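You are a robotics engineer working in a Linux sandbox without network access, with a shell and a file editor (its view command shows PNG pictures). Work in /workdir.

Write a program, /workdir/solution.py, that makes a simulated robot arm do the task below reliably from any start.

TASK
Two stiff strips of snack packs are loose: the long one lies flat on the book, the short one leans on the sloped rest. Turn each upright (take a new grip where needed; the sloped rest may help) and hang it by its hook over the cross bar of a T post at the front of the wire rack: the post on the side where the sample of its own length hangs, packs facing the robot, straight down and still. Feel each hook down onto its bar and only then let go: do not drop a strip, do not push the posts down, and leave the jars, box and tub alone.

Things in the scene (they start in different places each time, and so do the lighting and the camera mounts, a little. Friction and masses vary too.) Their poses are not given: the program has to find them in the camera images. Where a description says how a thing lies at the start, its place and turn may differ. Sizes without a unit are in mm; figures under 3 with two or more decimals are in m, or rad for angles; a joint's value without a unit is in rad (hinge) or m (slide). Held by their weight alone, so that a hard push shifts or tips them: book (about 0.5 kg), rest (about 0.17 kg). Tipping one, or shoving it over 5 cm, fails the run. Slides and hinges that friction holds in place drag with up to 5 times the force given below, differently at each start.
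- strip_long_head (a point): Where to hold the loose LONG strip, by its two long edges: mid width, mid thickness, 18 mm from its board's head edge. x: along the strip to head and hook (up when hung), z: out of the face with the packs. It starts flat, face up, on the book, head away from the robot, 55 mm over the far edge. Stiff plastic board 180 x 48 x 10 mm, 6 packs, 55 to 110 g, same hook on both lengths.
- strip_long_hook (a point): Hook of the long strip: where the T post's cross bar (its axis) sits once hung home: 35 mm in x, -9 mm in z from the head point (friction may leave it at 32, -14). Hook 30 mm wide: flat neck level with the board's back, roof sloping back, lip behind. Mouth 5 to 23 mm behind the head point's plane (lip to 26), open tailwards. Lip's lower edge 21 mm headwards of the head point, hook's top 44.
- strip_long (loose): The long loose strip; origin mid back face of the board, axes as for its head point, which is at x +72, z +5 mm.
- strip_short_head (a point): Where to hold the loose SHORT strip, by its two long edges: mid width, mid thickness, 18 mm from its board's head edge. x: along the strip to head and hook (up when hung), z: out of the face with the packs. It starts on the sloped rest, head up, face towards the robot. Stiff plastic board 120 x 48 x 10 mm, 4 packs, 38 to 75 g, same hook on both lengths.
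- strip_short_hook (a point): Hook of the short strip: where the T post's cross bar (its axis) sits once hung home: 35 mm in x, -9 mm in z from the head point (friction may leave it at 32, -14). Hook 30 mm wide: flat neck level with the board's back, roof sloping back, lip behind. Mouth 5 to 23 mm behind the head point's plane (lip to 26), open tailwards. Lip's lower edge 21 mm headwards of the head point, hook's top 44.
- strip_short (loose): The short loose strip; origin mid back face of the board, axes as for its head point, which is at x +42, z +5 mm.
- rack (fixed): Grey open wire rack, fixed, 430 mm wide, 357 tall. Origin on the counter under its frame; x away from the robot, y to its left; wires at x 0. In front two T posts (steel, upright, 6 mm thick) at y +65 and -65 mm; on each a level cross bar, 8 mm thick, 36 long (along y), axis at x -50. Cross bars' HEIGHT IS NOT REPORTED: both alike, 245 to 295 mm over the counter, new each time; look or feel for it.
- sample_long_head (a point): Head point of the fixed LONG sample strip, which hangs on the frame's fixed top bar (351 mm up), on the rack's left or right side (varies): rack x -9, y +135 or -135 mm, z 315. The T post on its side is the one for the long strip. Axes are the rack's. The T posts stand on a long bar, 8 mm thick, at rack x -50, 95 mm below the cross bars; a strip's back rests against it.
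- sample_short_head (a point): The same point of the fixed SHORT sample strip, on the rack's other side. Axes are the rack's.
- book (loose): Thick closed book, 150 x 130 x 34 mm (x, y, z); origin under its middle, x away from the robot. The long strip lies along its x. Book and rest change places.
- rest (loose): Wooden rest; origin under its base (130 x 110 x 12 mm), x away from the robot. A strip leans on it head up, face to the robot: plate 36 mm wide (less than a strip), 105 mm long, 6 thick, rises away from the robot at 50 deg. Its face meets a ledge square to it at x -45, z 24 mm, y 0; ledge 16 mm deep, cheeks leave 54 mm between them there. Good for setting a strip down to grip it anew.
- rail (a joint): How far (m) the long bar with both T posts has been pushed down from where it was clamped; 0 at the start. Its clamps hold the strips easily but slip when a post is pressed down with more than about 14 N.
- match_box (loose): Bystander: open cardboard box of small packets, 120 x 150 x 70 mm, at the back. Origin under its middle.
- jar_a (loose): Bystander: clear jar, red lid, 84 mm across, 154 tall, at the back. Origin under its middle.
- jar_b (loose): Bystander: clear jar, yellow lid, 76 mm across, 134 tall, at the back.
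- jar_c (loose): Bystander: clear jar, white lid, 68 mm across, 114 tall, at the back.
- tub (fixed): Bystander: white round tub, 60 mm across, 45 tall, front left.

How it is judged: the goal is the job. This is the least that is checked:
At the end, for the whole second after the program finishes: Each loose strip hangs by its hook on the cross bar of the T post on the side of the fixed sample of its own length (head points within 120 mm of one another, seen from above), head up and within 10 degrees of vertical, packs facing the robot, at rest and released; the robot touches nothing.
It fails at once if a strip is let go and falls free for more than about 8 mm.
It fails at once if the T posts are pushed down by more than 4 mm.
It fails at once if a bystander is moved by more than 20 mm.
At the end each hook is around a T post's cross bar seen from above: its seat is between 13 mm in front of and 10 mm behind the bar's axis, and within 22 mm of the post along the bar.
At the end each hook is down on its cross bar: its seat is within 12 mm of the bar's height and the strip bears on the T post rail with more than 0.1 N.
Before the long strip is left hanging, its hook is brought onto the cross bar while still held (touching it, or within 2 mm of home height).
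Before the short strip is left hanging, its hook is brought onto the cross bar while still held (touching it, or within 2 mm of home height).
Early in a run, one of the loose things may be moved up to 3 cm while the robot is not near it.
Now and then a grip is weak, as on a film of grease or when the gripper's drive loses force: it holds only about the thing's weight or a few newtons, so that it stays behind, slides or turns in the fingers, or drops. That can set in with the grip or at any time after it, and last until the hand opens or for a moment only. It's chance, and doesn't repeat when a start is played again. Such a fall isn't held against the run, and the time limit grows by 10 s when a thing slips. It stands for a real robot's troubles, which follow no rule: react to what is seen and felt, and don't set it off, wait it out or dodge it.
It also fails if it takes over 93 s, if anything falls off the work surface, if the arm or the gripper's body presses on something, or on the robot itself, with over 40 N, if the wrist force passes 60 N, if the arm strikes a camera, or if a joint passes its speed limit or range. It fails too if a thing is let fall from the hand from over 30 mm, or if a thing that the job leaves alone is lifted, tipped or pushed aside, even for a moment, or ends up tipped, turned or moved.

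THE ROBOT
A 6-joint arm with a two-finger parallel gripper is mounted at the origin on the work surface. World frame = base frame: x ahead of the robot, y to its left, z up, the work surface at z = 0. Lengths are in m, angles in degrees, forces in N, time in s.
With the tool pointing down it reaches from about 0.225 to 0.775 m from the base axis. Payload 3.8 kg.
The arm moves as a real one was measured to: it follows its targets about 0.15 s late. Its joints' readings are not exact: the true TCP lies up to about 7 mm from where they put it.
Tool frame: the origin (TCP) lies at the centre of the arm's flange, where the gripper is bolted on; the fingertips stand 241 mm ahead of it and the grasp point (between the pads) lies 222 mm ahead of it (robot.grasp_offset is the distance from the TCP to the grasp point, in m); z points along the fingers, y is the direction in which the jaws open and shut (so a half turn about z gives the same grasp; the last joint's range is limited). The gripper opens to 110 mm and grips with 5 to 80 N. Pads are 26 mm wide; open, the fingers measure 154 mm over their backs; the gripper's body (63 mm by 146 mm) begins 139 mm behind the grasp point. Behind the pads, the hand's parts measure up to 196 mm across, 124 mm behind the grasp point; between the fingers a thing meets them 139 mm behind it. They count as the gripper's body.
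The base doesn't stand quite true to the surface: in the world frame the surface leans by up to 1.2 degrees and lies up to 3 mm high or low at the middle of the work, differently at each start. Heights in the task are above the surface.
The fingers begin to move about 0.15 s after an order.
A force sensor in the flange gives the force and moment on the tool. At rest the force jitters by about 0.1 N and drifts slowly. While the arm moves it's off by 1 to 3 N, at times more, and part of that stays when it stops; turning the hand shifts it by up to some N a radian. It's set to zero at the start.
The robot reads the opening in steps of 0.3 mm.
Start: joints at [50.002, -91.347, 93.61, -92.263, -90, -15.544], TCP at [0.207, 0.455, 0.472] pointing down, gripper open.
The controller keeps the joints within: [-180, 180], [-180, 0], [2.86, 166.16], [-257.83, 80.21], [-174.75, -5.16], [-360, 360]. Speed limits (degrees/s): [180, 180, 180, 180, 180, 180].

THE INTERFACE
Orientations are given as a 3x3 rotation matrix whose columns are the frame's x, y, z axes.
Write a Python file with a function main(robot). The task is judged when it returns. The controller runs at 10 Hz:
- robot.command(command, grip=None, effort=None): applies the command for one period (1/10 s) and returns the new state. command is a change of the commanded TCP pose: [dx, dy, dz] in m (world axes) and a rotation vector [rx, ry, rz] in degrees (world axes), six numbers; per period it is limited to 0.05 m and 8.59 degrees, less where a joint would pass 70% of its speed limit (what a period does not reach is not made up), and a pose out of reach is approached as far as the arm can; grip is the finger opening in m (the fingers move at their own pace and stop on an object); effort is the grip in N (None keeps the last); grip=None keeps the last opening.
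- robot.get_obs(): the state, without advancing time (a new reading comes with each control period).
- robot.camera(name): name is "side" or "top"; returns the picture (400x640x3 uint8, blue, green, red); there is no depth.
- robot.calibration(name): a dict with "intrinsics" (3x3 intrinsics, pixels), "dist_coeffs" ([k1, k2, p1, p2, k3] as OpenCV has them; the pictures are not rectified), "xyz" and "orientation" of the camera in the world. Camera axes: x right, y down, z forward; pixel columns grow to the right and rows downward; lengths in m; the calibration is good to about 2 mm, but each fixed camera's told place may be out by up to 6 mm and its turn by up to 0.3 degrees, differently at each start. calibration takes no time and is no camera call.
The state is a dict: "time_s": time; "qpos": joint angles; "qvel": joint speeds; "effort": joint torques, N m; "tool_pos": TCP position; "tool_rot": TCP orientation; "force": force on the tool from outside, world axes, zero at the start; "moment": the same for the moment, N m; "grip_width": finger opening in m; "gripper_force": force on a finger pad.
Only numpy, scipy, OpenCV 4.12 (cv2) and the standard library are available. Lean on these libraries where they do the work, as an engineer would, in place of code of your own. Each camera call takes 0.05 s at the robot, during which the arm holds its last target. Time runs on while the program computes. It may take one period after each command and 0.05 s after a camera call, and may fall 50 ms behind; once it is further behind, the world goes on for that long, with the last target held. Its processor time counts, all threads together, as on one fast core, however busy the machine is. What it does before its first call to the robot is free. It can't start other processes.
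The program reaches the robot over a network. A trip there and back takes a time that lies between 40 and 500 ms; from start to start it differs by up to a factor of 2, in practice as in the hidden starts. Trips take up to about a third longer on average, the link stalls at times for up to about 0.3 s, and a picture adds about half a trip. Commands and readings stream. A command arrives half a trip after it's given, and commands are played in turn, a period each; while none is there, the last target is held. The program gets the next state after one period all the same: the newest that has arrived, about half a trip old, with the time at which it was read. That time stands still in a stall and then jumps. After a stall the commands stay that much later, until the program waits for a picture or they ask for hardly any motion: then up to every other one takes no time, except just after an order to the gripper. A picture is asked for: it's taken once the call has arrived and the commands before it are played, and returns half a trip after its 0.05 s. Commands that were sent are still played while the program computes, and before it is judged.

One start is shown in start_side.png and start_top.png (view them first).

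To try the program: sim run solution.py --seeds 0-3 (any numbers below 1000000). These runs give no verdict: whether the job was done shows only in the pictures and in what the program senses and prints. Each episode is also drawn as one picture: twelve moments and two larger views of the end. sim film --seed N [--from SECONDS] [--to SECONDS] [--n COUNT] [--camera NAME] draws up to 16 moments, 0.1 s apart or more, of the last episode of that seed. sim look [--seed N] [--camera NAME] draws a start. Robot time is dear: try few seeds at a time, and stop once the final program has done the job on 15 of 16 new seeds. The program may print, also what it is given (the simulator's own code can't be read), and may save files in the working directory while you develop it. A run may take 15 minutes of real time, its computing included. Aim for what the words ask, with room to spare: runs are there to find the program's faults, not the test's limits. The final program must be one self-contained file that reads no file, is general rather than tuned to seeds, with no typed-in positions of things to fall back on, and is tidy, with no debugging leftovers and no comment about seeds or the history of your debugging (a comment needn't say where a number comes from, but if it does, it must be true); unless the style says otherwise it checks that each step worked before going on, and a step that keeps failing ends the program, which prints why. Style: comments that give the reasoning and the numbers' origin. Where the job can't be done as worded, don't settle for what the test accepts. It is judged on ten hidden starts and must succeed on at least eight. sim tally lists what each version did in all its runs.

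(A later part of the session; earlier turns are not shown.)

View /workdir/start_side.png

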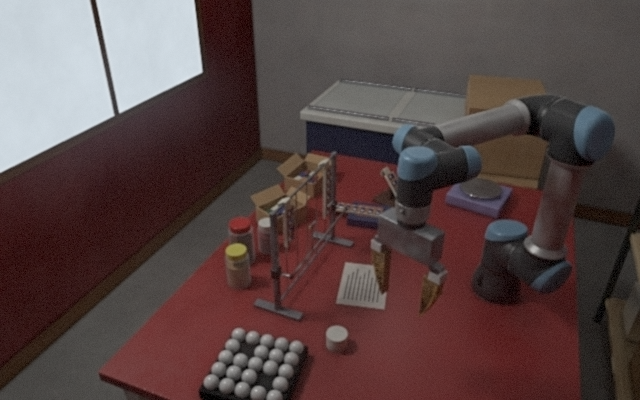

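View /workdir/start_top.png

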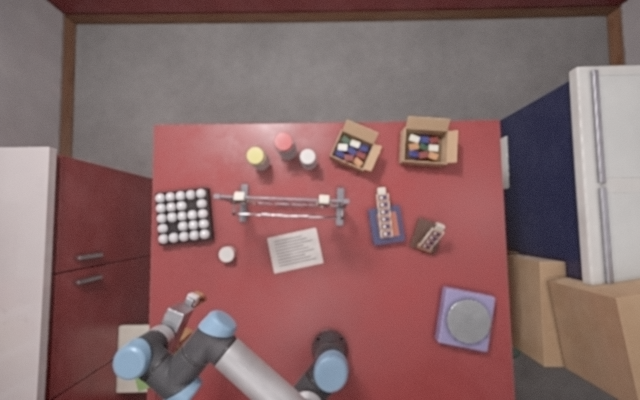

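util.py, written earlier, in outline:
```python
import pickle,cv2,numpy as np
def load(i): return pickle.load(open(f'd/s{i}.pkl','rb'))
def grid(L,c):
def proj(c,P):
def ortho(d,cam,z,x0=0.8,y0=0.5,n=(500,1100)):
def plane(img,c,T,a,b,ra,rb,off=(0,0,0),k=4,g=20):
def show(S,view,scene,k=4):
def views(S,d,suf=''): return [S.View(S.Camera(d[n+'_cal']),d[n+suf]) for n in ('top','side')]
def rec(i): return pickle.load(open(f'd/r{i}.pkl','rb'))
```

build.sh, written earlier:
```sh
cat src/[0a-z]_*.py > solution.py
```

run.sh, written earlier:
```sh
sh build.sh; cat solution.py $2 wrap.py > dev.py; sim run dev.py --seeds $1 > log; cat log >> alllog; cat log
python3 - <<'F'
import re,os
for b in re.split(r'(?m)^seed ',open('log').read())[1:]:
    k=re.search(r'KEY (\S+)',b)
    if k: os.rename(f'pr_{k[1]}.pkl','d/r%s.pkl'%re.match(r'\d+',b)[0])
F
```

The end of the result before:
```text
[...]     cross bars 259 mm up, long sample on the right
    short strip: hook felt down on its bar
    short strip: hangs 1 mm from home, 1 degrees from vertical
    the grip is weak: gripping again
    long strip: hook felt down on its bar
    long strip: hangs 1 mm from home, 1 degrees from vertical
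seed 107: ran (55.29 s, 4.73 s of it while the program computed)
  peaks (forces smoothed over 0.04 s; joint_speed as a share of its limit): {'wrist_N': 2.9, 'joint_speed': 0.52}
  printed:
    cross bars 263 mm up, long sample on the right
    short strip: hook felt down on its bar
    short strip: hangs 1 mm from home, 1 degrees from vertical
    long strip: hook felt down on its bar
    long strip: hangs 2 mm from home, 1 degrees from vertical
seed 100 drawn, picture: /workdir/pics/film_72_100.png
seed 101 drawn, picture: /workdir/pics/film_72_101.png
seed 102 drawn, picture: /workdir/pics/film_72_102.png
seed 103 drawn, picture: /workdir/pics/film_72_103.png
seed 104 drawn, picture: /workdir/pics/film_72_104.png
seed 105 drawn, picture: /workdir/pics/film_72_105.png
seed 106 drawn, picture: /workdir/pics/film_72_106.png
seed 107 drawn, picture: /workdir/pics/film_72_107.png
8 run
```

```bash
cd /workdir; sim run solution.py --seeds 108-115 | tee fin2; python3 - <<'E'
from util import *; import re
F=re.findall(r'/workdir/pics/film_\d+_(?:\d+).png',open('fin1').read()+open('fin2').read()); A=[];B=[]
for f in F:
    im=cv2.imread(f); s=im[830:1050,790:990].astype(float); s*=225/np.percentile(s,99.5)
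    a=cv2.resize(np.clip(s,0,255).astype(np.uint8),None,fx=2.3,fy=2.3,interpolation=cv2.INTER_CUBIC); b=cv2.resize(im[810:1000,130:460],None,fx=1.45,fy=1.45,interpolation=cv2.INTER_CUBIC)
    for x in(a,b): cv2.putText(x,f[-7:-4],(3,22),0,.8,(0,255,0),2)
    A.append(a);B.append(b)
cv2.imwrite('a.png',grid(A,4));cv2.imwrite('b.png',grid(B,4))
E
```

View /workdir/a.png

View /workdir/b.png

```text
seed 108: ran (58.06 s, 5.07 s of it while the program computed)
  peaks (forces smoothed over 0.04 s; joint_speed as a share of its limit): {'wrist_N': 2.53, 'joint_speed': 0.52}
  printed:
    cross bars 268 mm up, long sample on the left
    the grip is weak: gripping again
    short strip: hook felt down on its bar
    short strip: hangs 1 mm from home, 2 degrees from vertical
    long strip: hook felt down on its bar
    long strip: hangs 1 mm from home, 2 degrees from vertical
seed 109: ran (62.63 s, 4.67 s of it while the program computed)
  peaks (forces smoothed over 0.04 s; joint_speed as a share of its limit): {'wrist_N': 2.19, 'joint_speed': 0.49}
  printed:
    cross bars 249 mm up, long sample on the right
    the grip is weak: gripping again
    the grip is weak: gripping again
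    short strip: hook felt down on its bar
    short strip: hangs 3 mm from home, 2 degrees from vertical
    the grip is weak: gripping again
    long strip: hook felt down on its bar
    long strip: hangs 3 mm from home, 1 degrees from vertical
seed 110: ran (56.49 s, 4.91 s of it while the program computed)
  peaks (forces smoothed over 0.04 s; joint_speed as a share of its limit): {'wrist_N': 2.39, 'joint_speed': 0.51}
  printed:
    cross bars 249 mm up, long sample on the right
    short strip: hook felt down on its bar
    short strip: hangs 2 mm from home, 0 degrees from vertical
    long strip: hook felt down on its bar
    long strip: hangs 2 mm from home, 1 degrees from vertical
seed 111: ran (55.55 s, 4.68 s of it while the program computed)
  peaks (forces smoothed over 0.04 s; joint_speed as a share of its limit): {'wrist_N': 3.07, 'joint_speed': 0.52}
  printed:
    cross bars 282 mm up, long sample on the right
    short strip: hook felt down on its bar
    short strip: hangs 2 mm from home, 0 degrees from vertical
    long strip: hook felt down on its bar
    long strip: hangs 2 mm from home, 1 degrees from vertical
seed 112: ran (56.0 s, 4.97 s of it while the program computed)
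  peaks (forces smoothed over 0.04 s; joint_speed as a share of its limit): {'wrist_N': 3.28, 'joint_speed': 0.5}
  printed:
    cross bars 285 mm up, long sample on the left
    short strip: hook felt down on its bar
    short strip: hangs 2 mm from home, 2 degrees from vertical
    long strip: hook felt down on its bar
    long strip: hangs 1 mm from home, 1 degrees from vertical
seed 113: ran (56.33 s, 4.85 s of it while the program computed)
  peaks (forces smoothed over 0.04 s; joint_speed as a share of its limit): {'wrist_N': 2.73, 'joint_speed': 0.51}
  printed:
    cross bars 268 mm up, long sample on the left
    short strip: hook felt down on its bar
    short strip: hangs 2 mm from home, 0 degrees from vertical
    long strip: hook felt down on its bar
    long strip: hangs 1 mm from home, 0 degrees from vertical
seed 114: ran (55.33 s, 4.33 s of it while the program computed)
  peaks (forces smoothed over 0.04 s; joint_speed as a share of its limit): {'wrist_N': 2.19, 'joint_speed': 0.49}
  printed:
    cross bars 265 mm up, long sample on the left
    short strip: hook felt down on its bar
    short strip: hangs 2 mm from home, 0 degrees from vertical
    long strip: hook felt down on its bar
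    long strip: hangs 1 mm from home, 1 degrees from vertical
seed 115: ran (84.79 s, 7.51 s of it while the program computed)
  peaks (forces smoothed over 0.04 s; joint_speed as a share of its limit): {'wrist_N': 22.55, 'joint_speed': 0.51}
  printed:
    cross bars 275 mm up, long sample on the right
    short strip: hook felt down on its bar
    short strip: hangs 2 mm from home, 1 degrees from vertical
    long strip: the fingers met something on the way down
    long strip: the fingers met something on the way down
    long strip: the fingers met something on the way down
    long strip: hook felt down on its bar
    long strip: hangs 1 mm from home, 0 degrees from vertical
seed 108 drawn, picture: /workdir/pics/film_80_108.png
seed 109 drawn, picture: /workdir/pics/film_80_109.png
seed 110 drawn, picture: /workdir/pics/film_80_110.png
seed 111 drawn, picture: /workdir/pics/film_80_111.png
seed 112 drawn, picture: /workdir/pics/film_80_112.png
seed 113 drawn, picture: /workdir/pics/film_80_113.png
seed 114 drawn, picture: /workdir/pics/film_80_114.png
seed 115 drawn, picture: /workdir/pics/film_80_115.png
8 run
```

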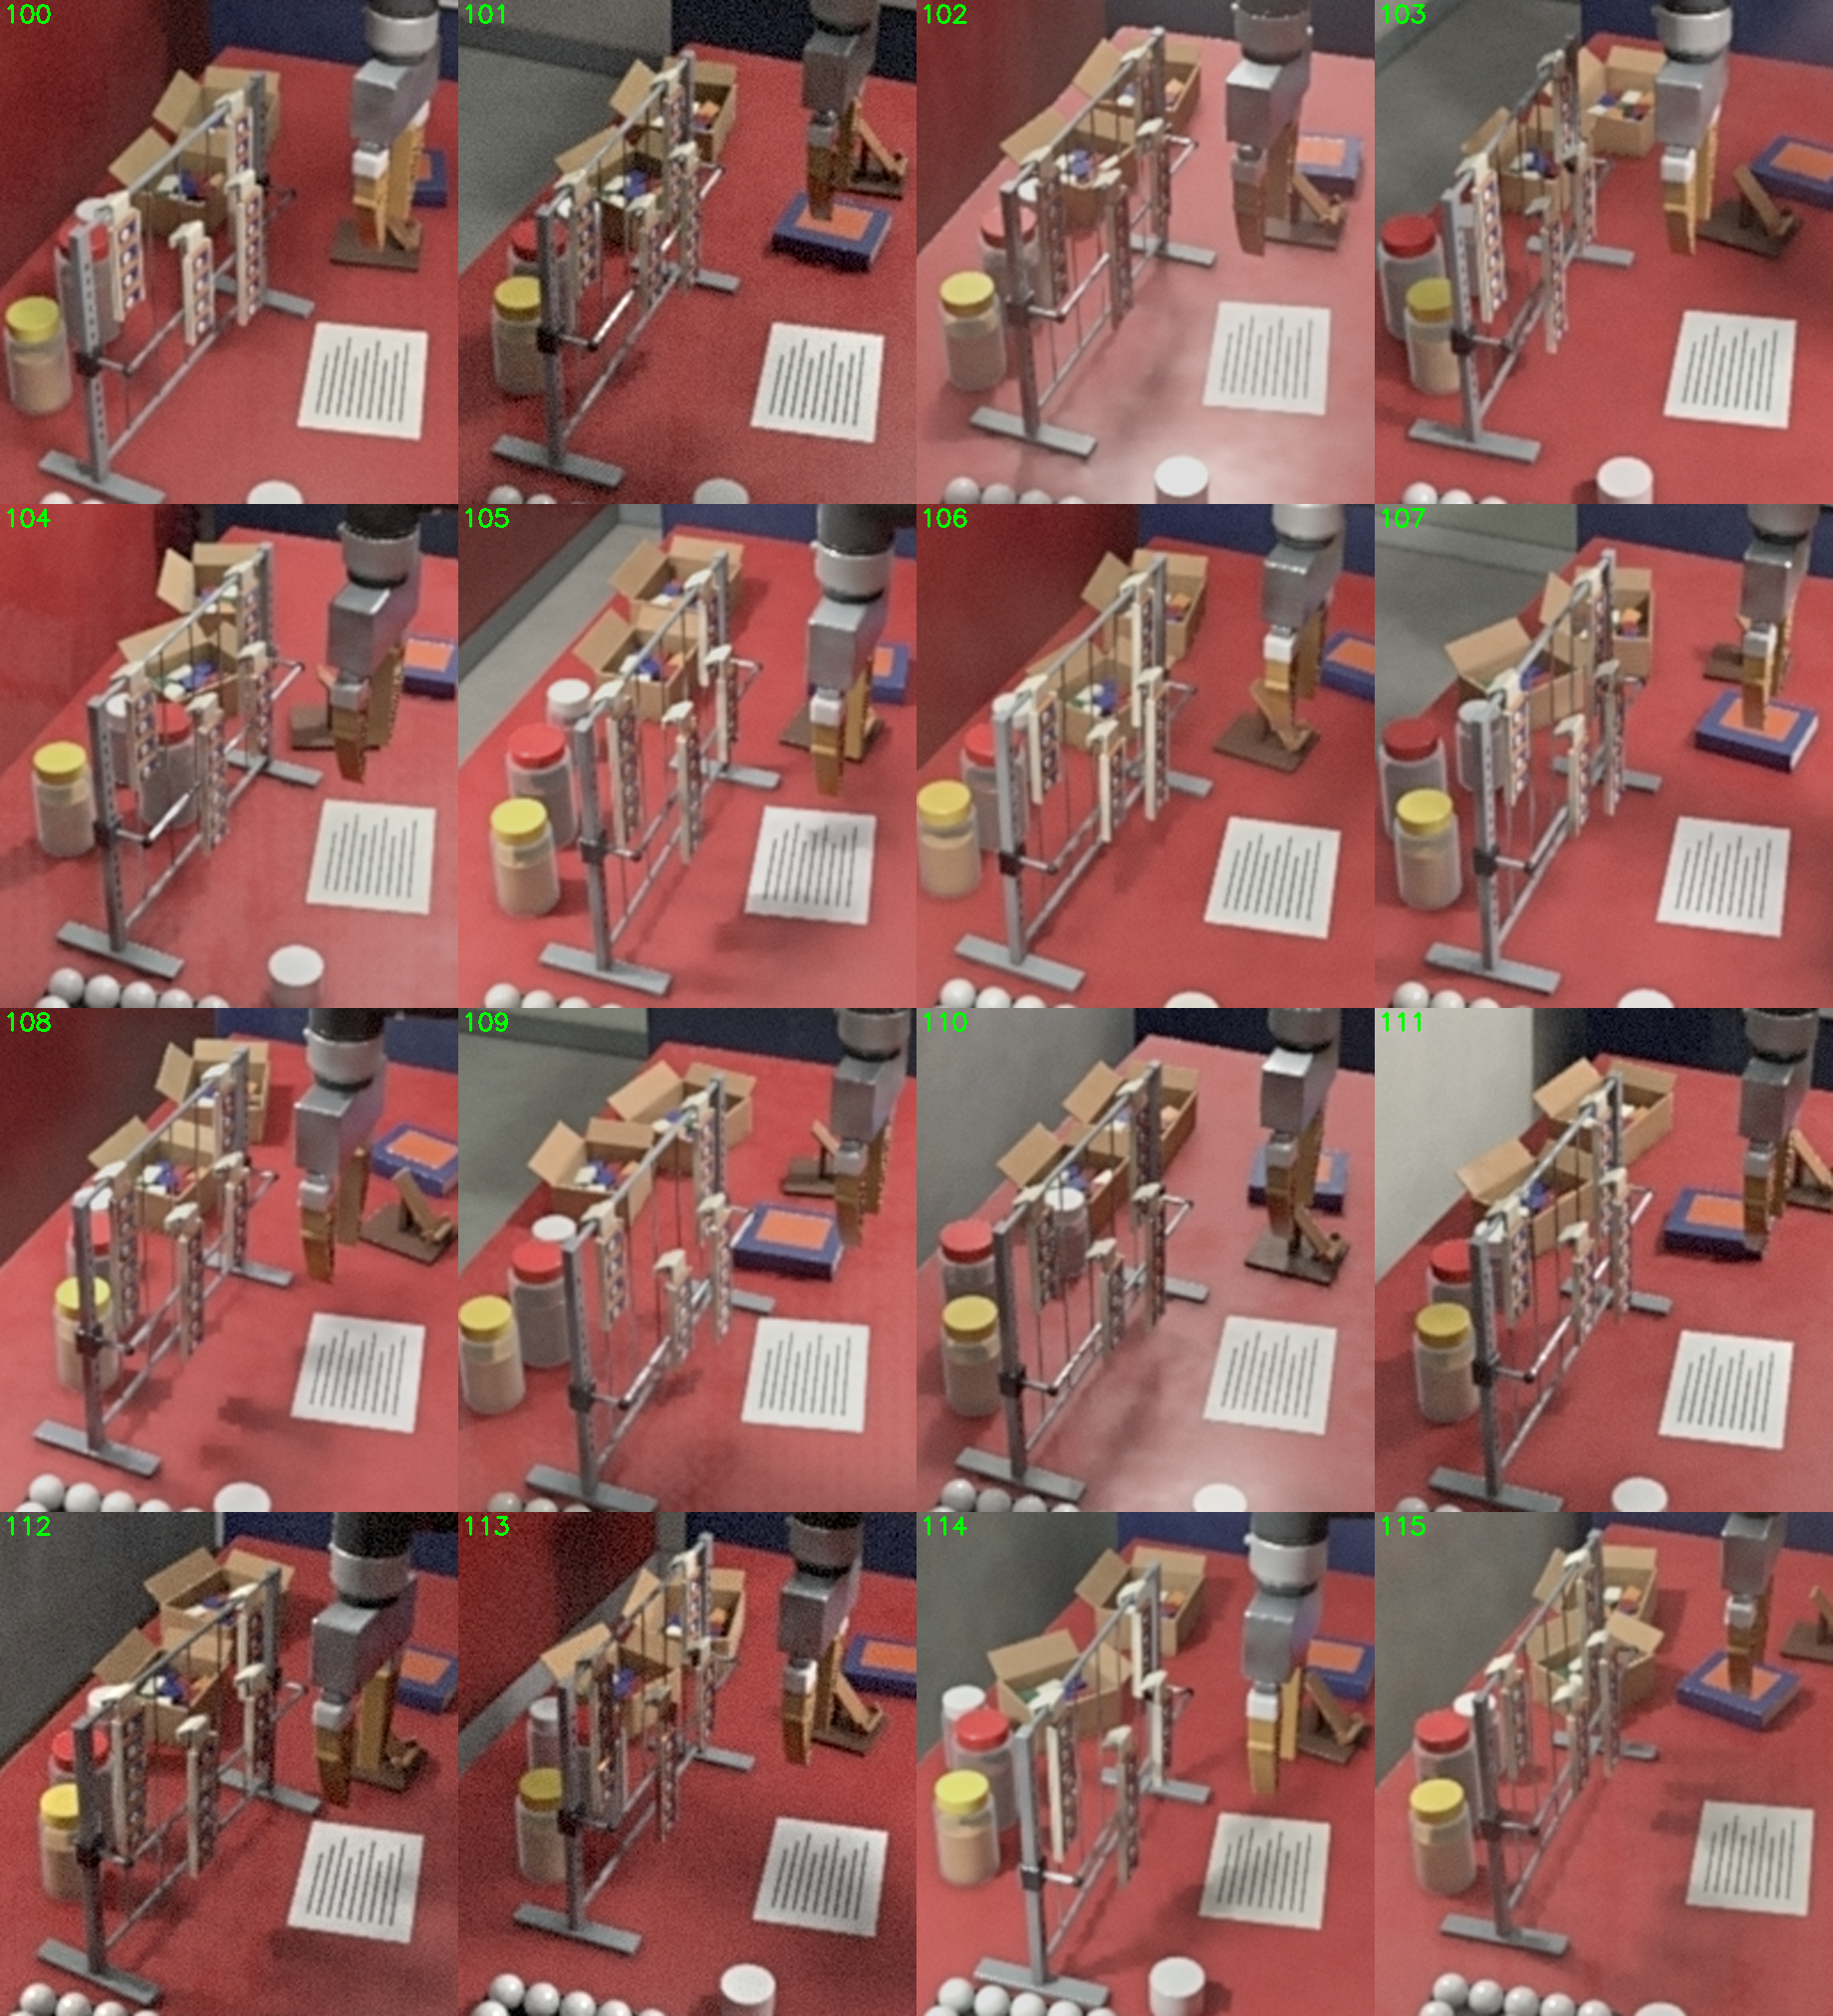

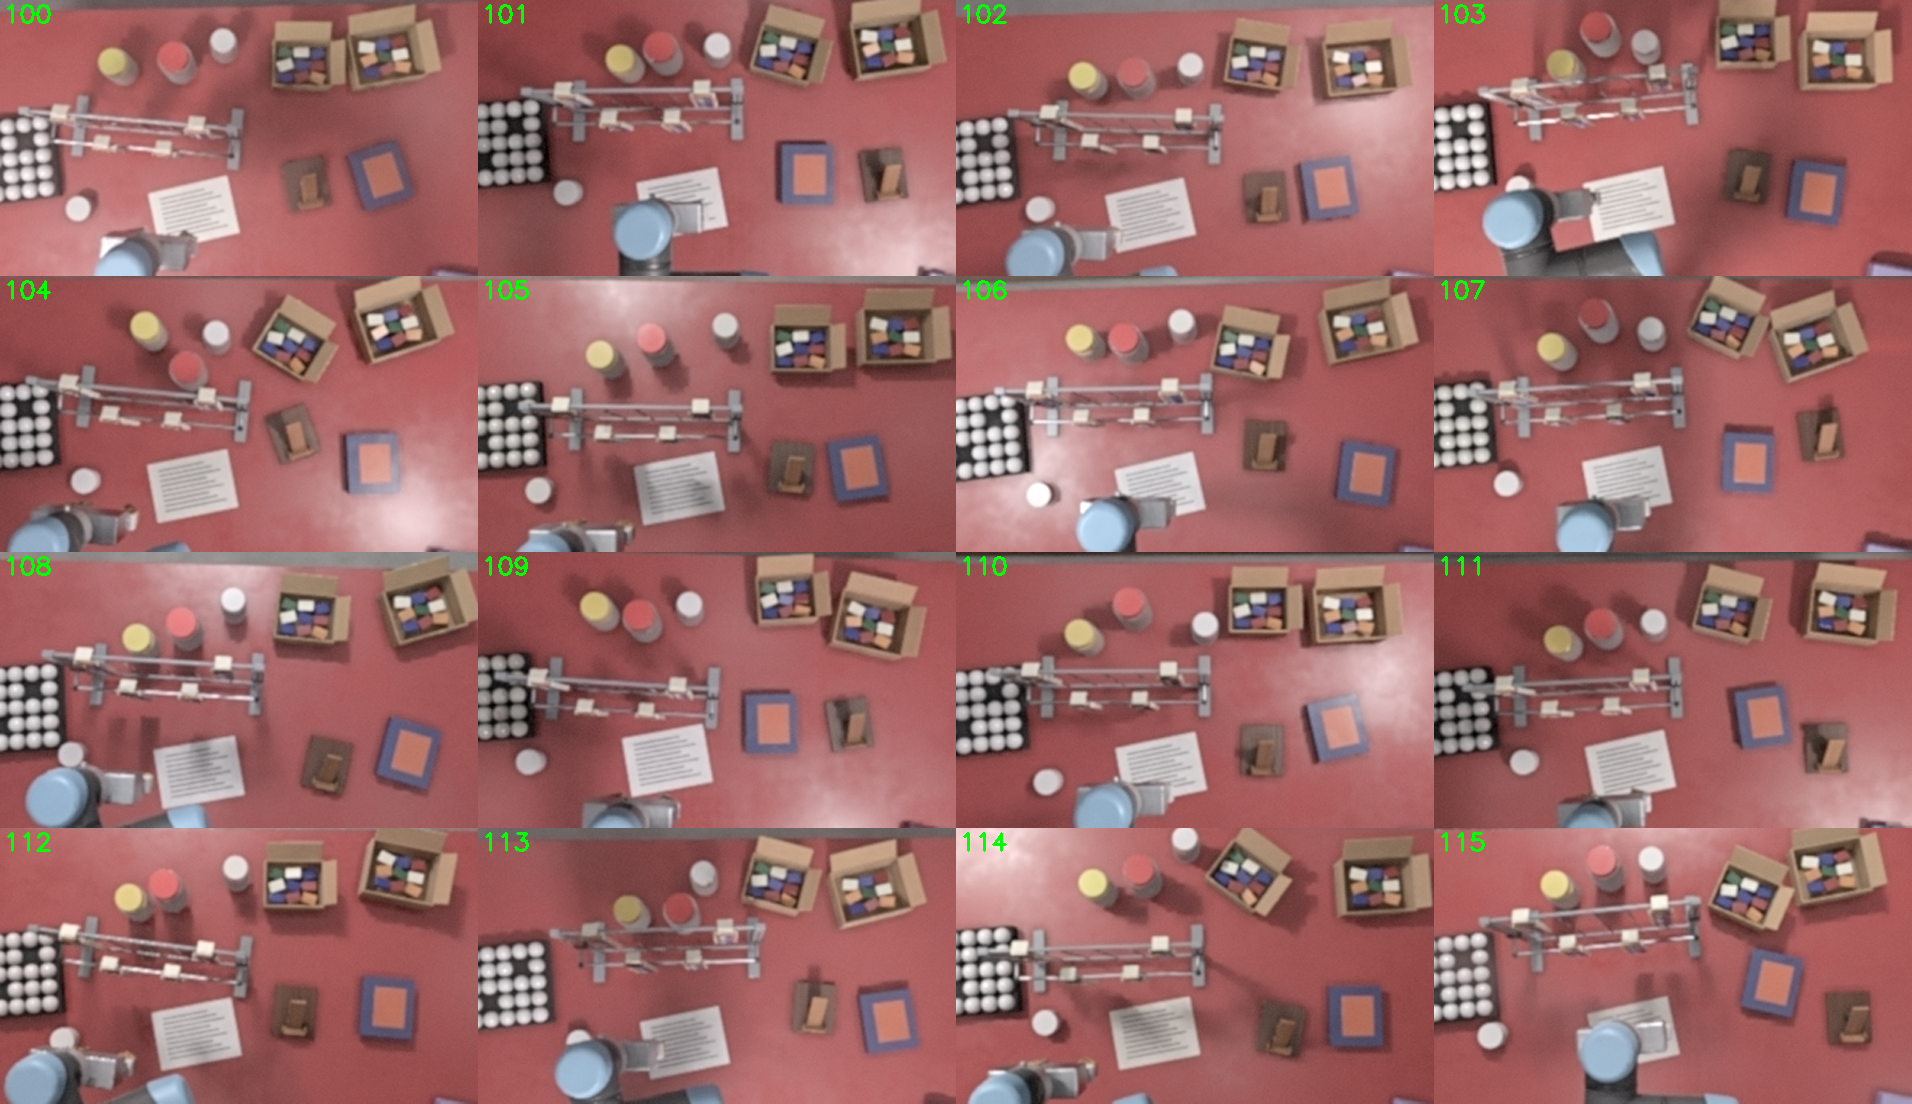

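```bash
cd /workdir; p(){ grep -o '/workdir/pics/\S*png' | tail -1; }; cp $(sim film --seed 115 --from 36.5 --to 38.3 --n 4 --camera side | p) a.png; cp $(sim film --seed 115 --from 6 --to 84.5 --n 2 --camera top | p) c.png; python3 - <<'E'
from util import *
im=cv2.imread('c.png'); print(im.shape,cv2.imread('a.png').shape)
E
sim tally | tail -8
```

View /workdir/a.png

View /workdir/c.png

```text
(450, 1200, 3) (900, 1200, 3)
version 10, dev.py: 4 runs, on seeds 0,3-5; peak wrist force 10 N, highest fall 141 mm, largest shift of a thing to be left alone 2 mm
version 11, dev.py: 2 runs, on seeds 4-5; peak wrist force 2 N, highest fall 0 mm, largest shift of a thing to be left alone 0 mm
version 12, dev.py: 2 runs, on seeds 4-5; peak wrist force 60 N, highest fall 142 mm, largest shift of a thing to be left alone 0 mm
version 13, dev.py: 1 runs, on seeds 4; peak wrist force 4 N, highest fall 170 mm, largest shift of a thing to be left alone 0 mm
version 14, dev.py: 4 runs, on seeds 10-13; peak wrist force 53 N, highest fall 0 mm, largest shift of a thing to be left alone 4 mm
version 15, dev.py: 16 runs, on seeds 20-35; peak wrist force 3 N, highest fall 0 mm, largest shift of a thing to be left alone 0 mm
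version 16, dev.py: 4 runs, on seeds 12,24,30,34; peak wrist force 3 N, highest fall 0 mm, largest shift of a thing to be left alone 0 mm
version 17, solution.py as it stands: 16 runs, on seeds 100-115; peak wrist force 23 N, highest fall 0 mm, largest shift of a thing to be left alone 7 mm
```

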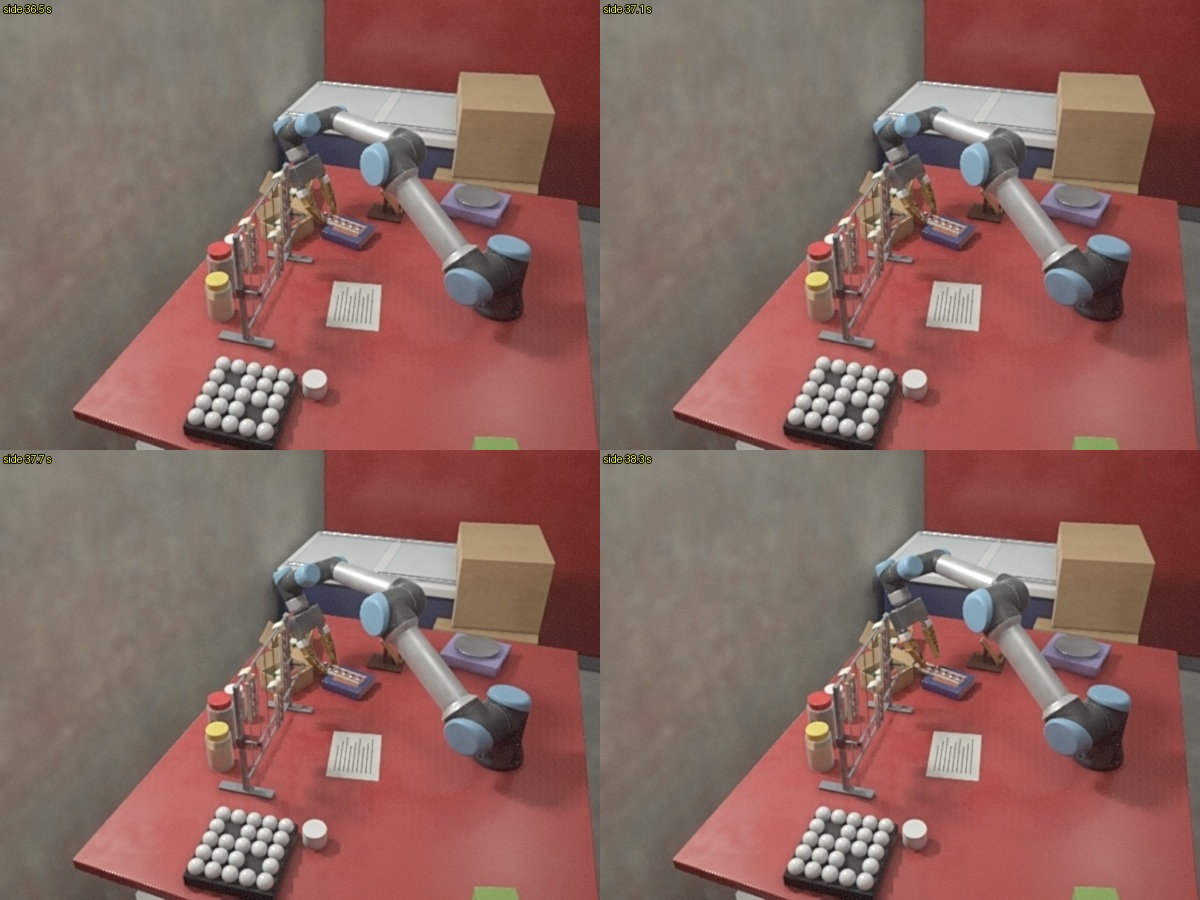

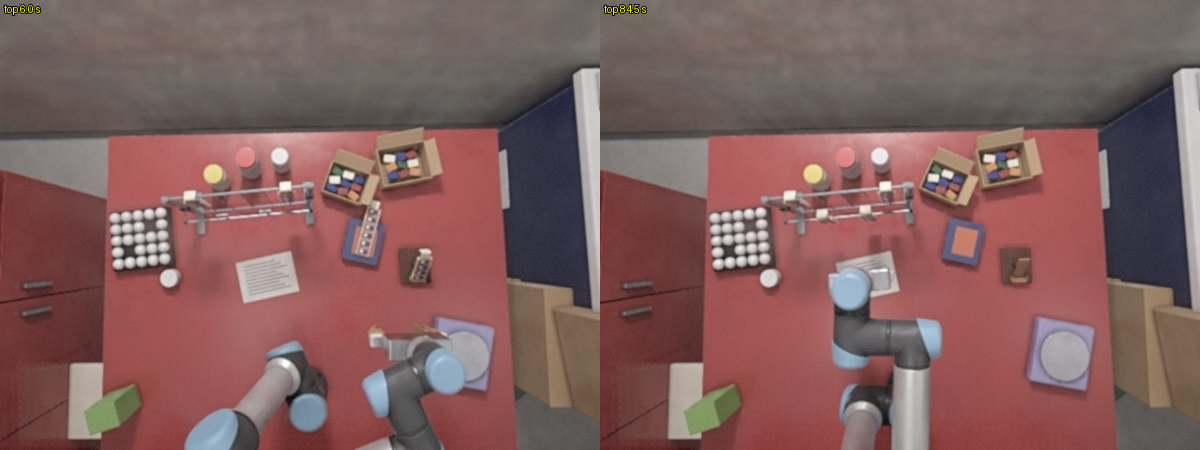

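```bash
cd /workdir; rm -rf src d __pycache__ a.png b.png c.png t[1-9].py probe*.py dev.py ed.py util.py kin.py zoom.py wrap.py inj.py per.py rp.py pv.py fv.py final.py build.sh run.sh log alllog fin1 fin2; ls; sim tally | tail -1
```

```text
pics
solution.py
start_side.png
start_top.png
version 17, solution.py as it stands: 16 runs, on seeds 100-115; peak wrist force 23 N, highest fall 0 mm, largest shift of a thing to be left alone 7 mm
```

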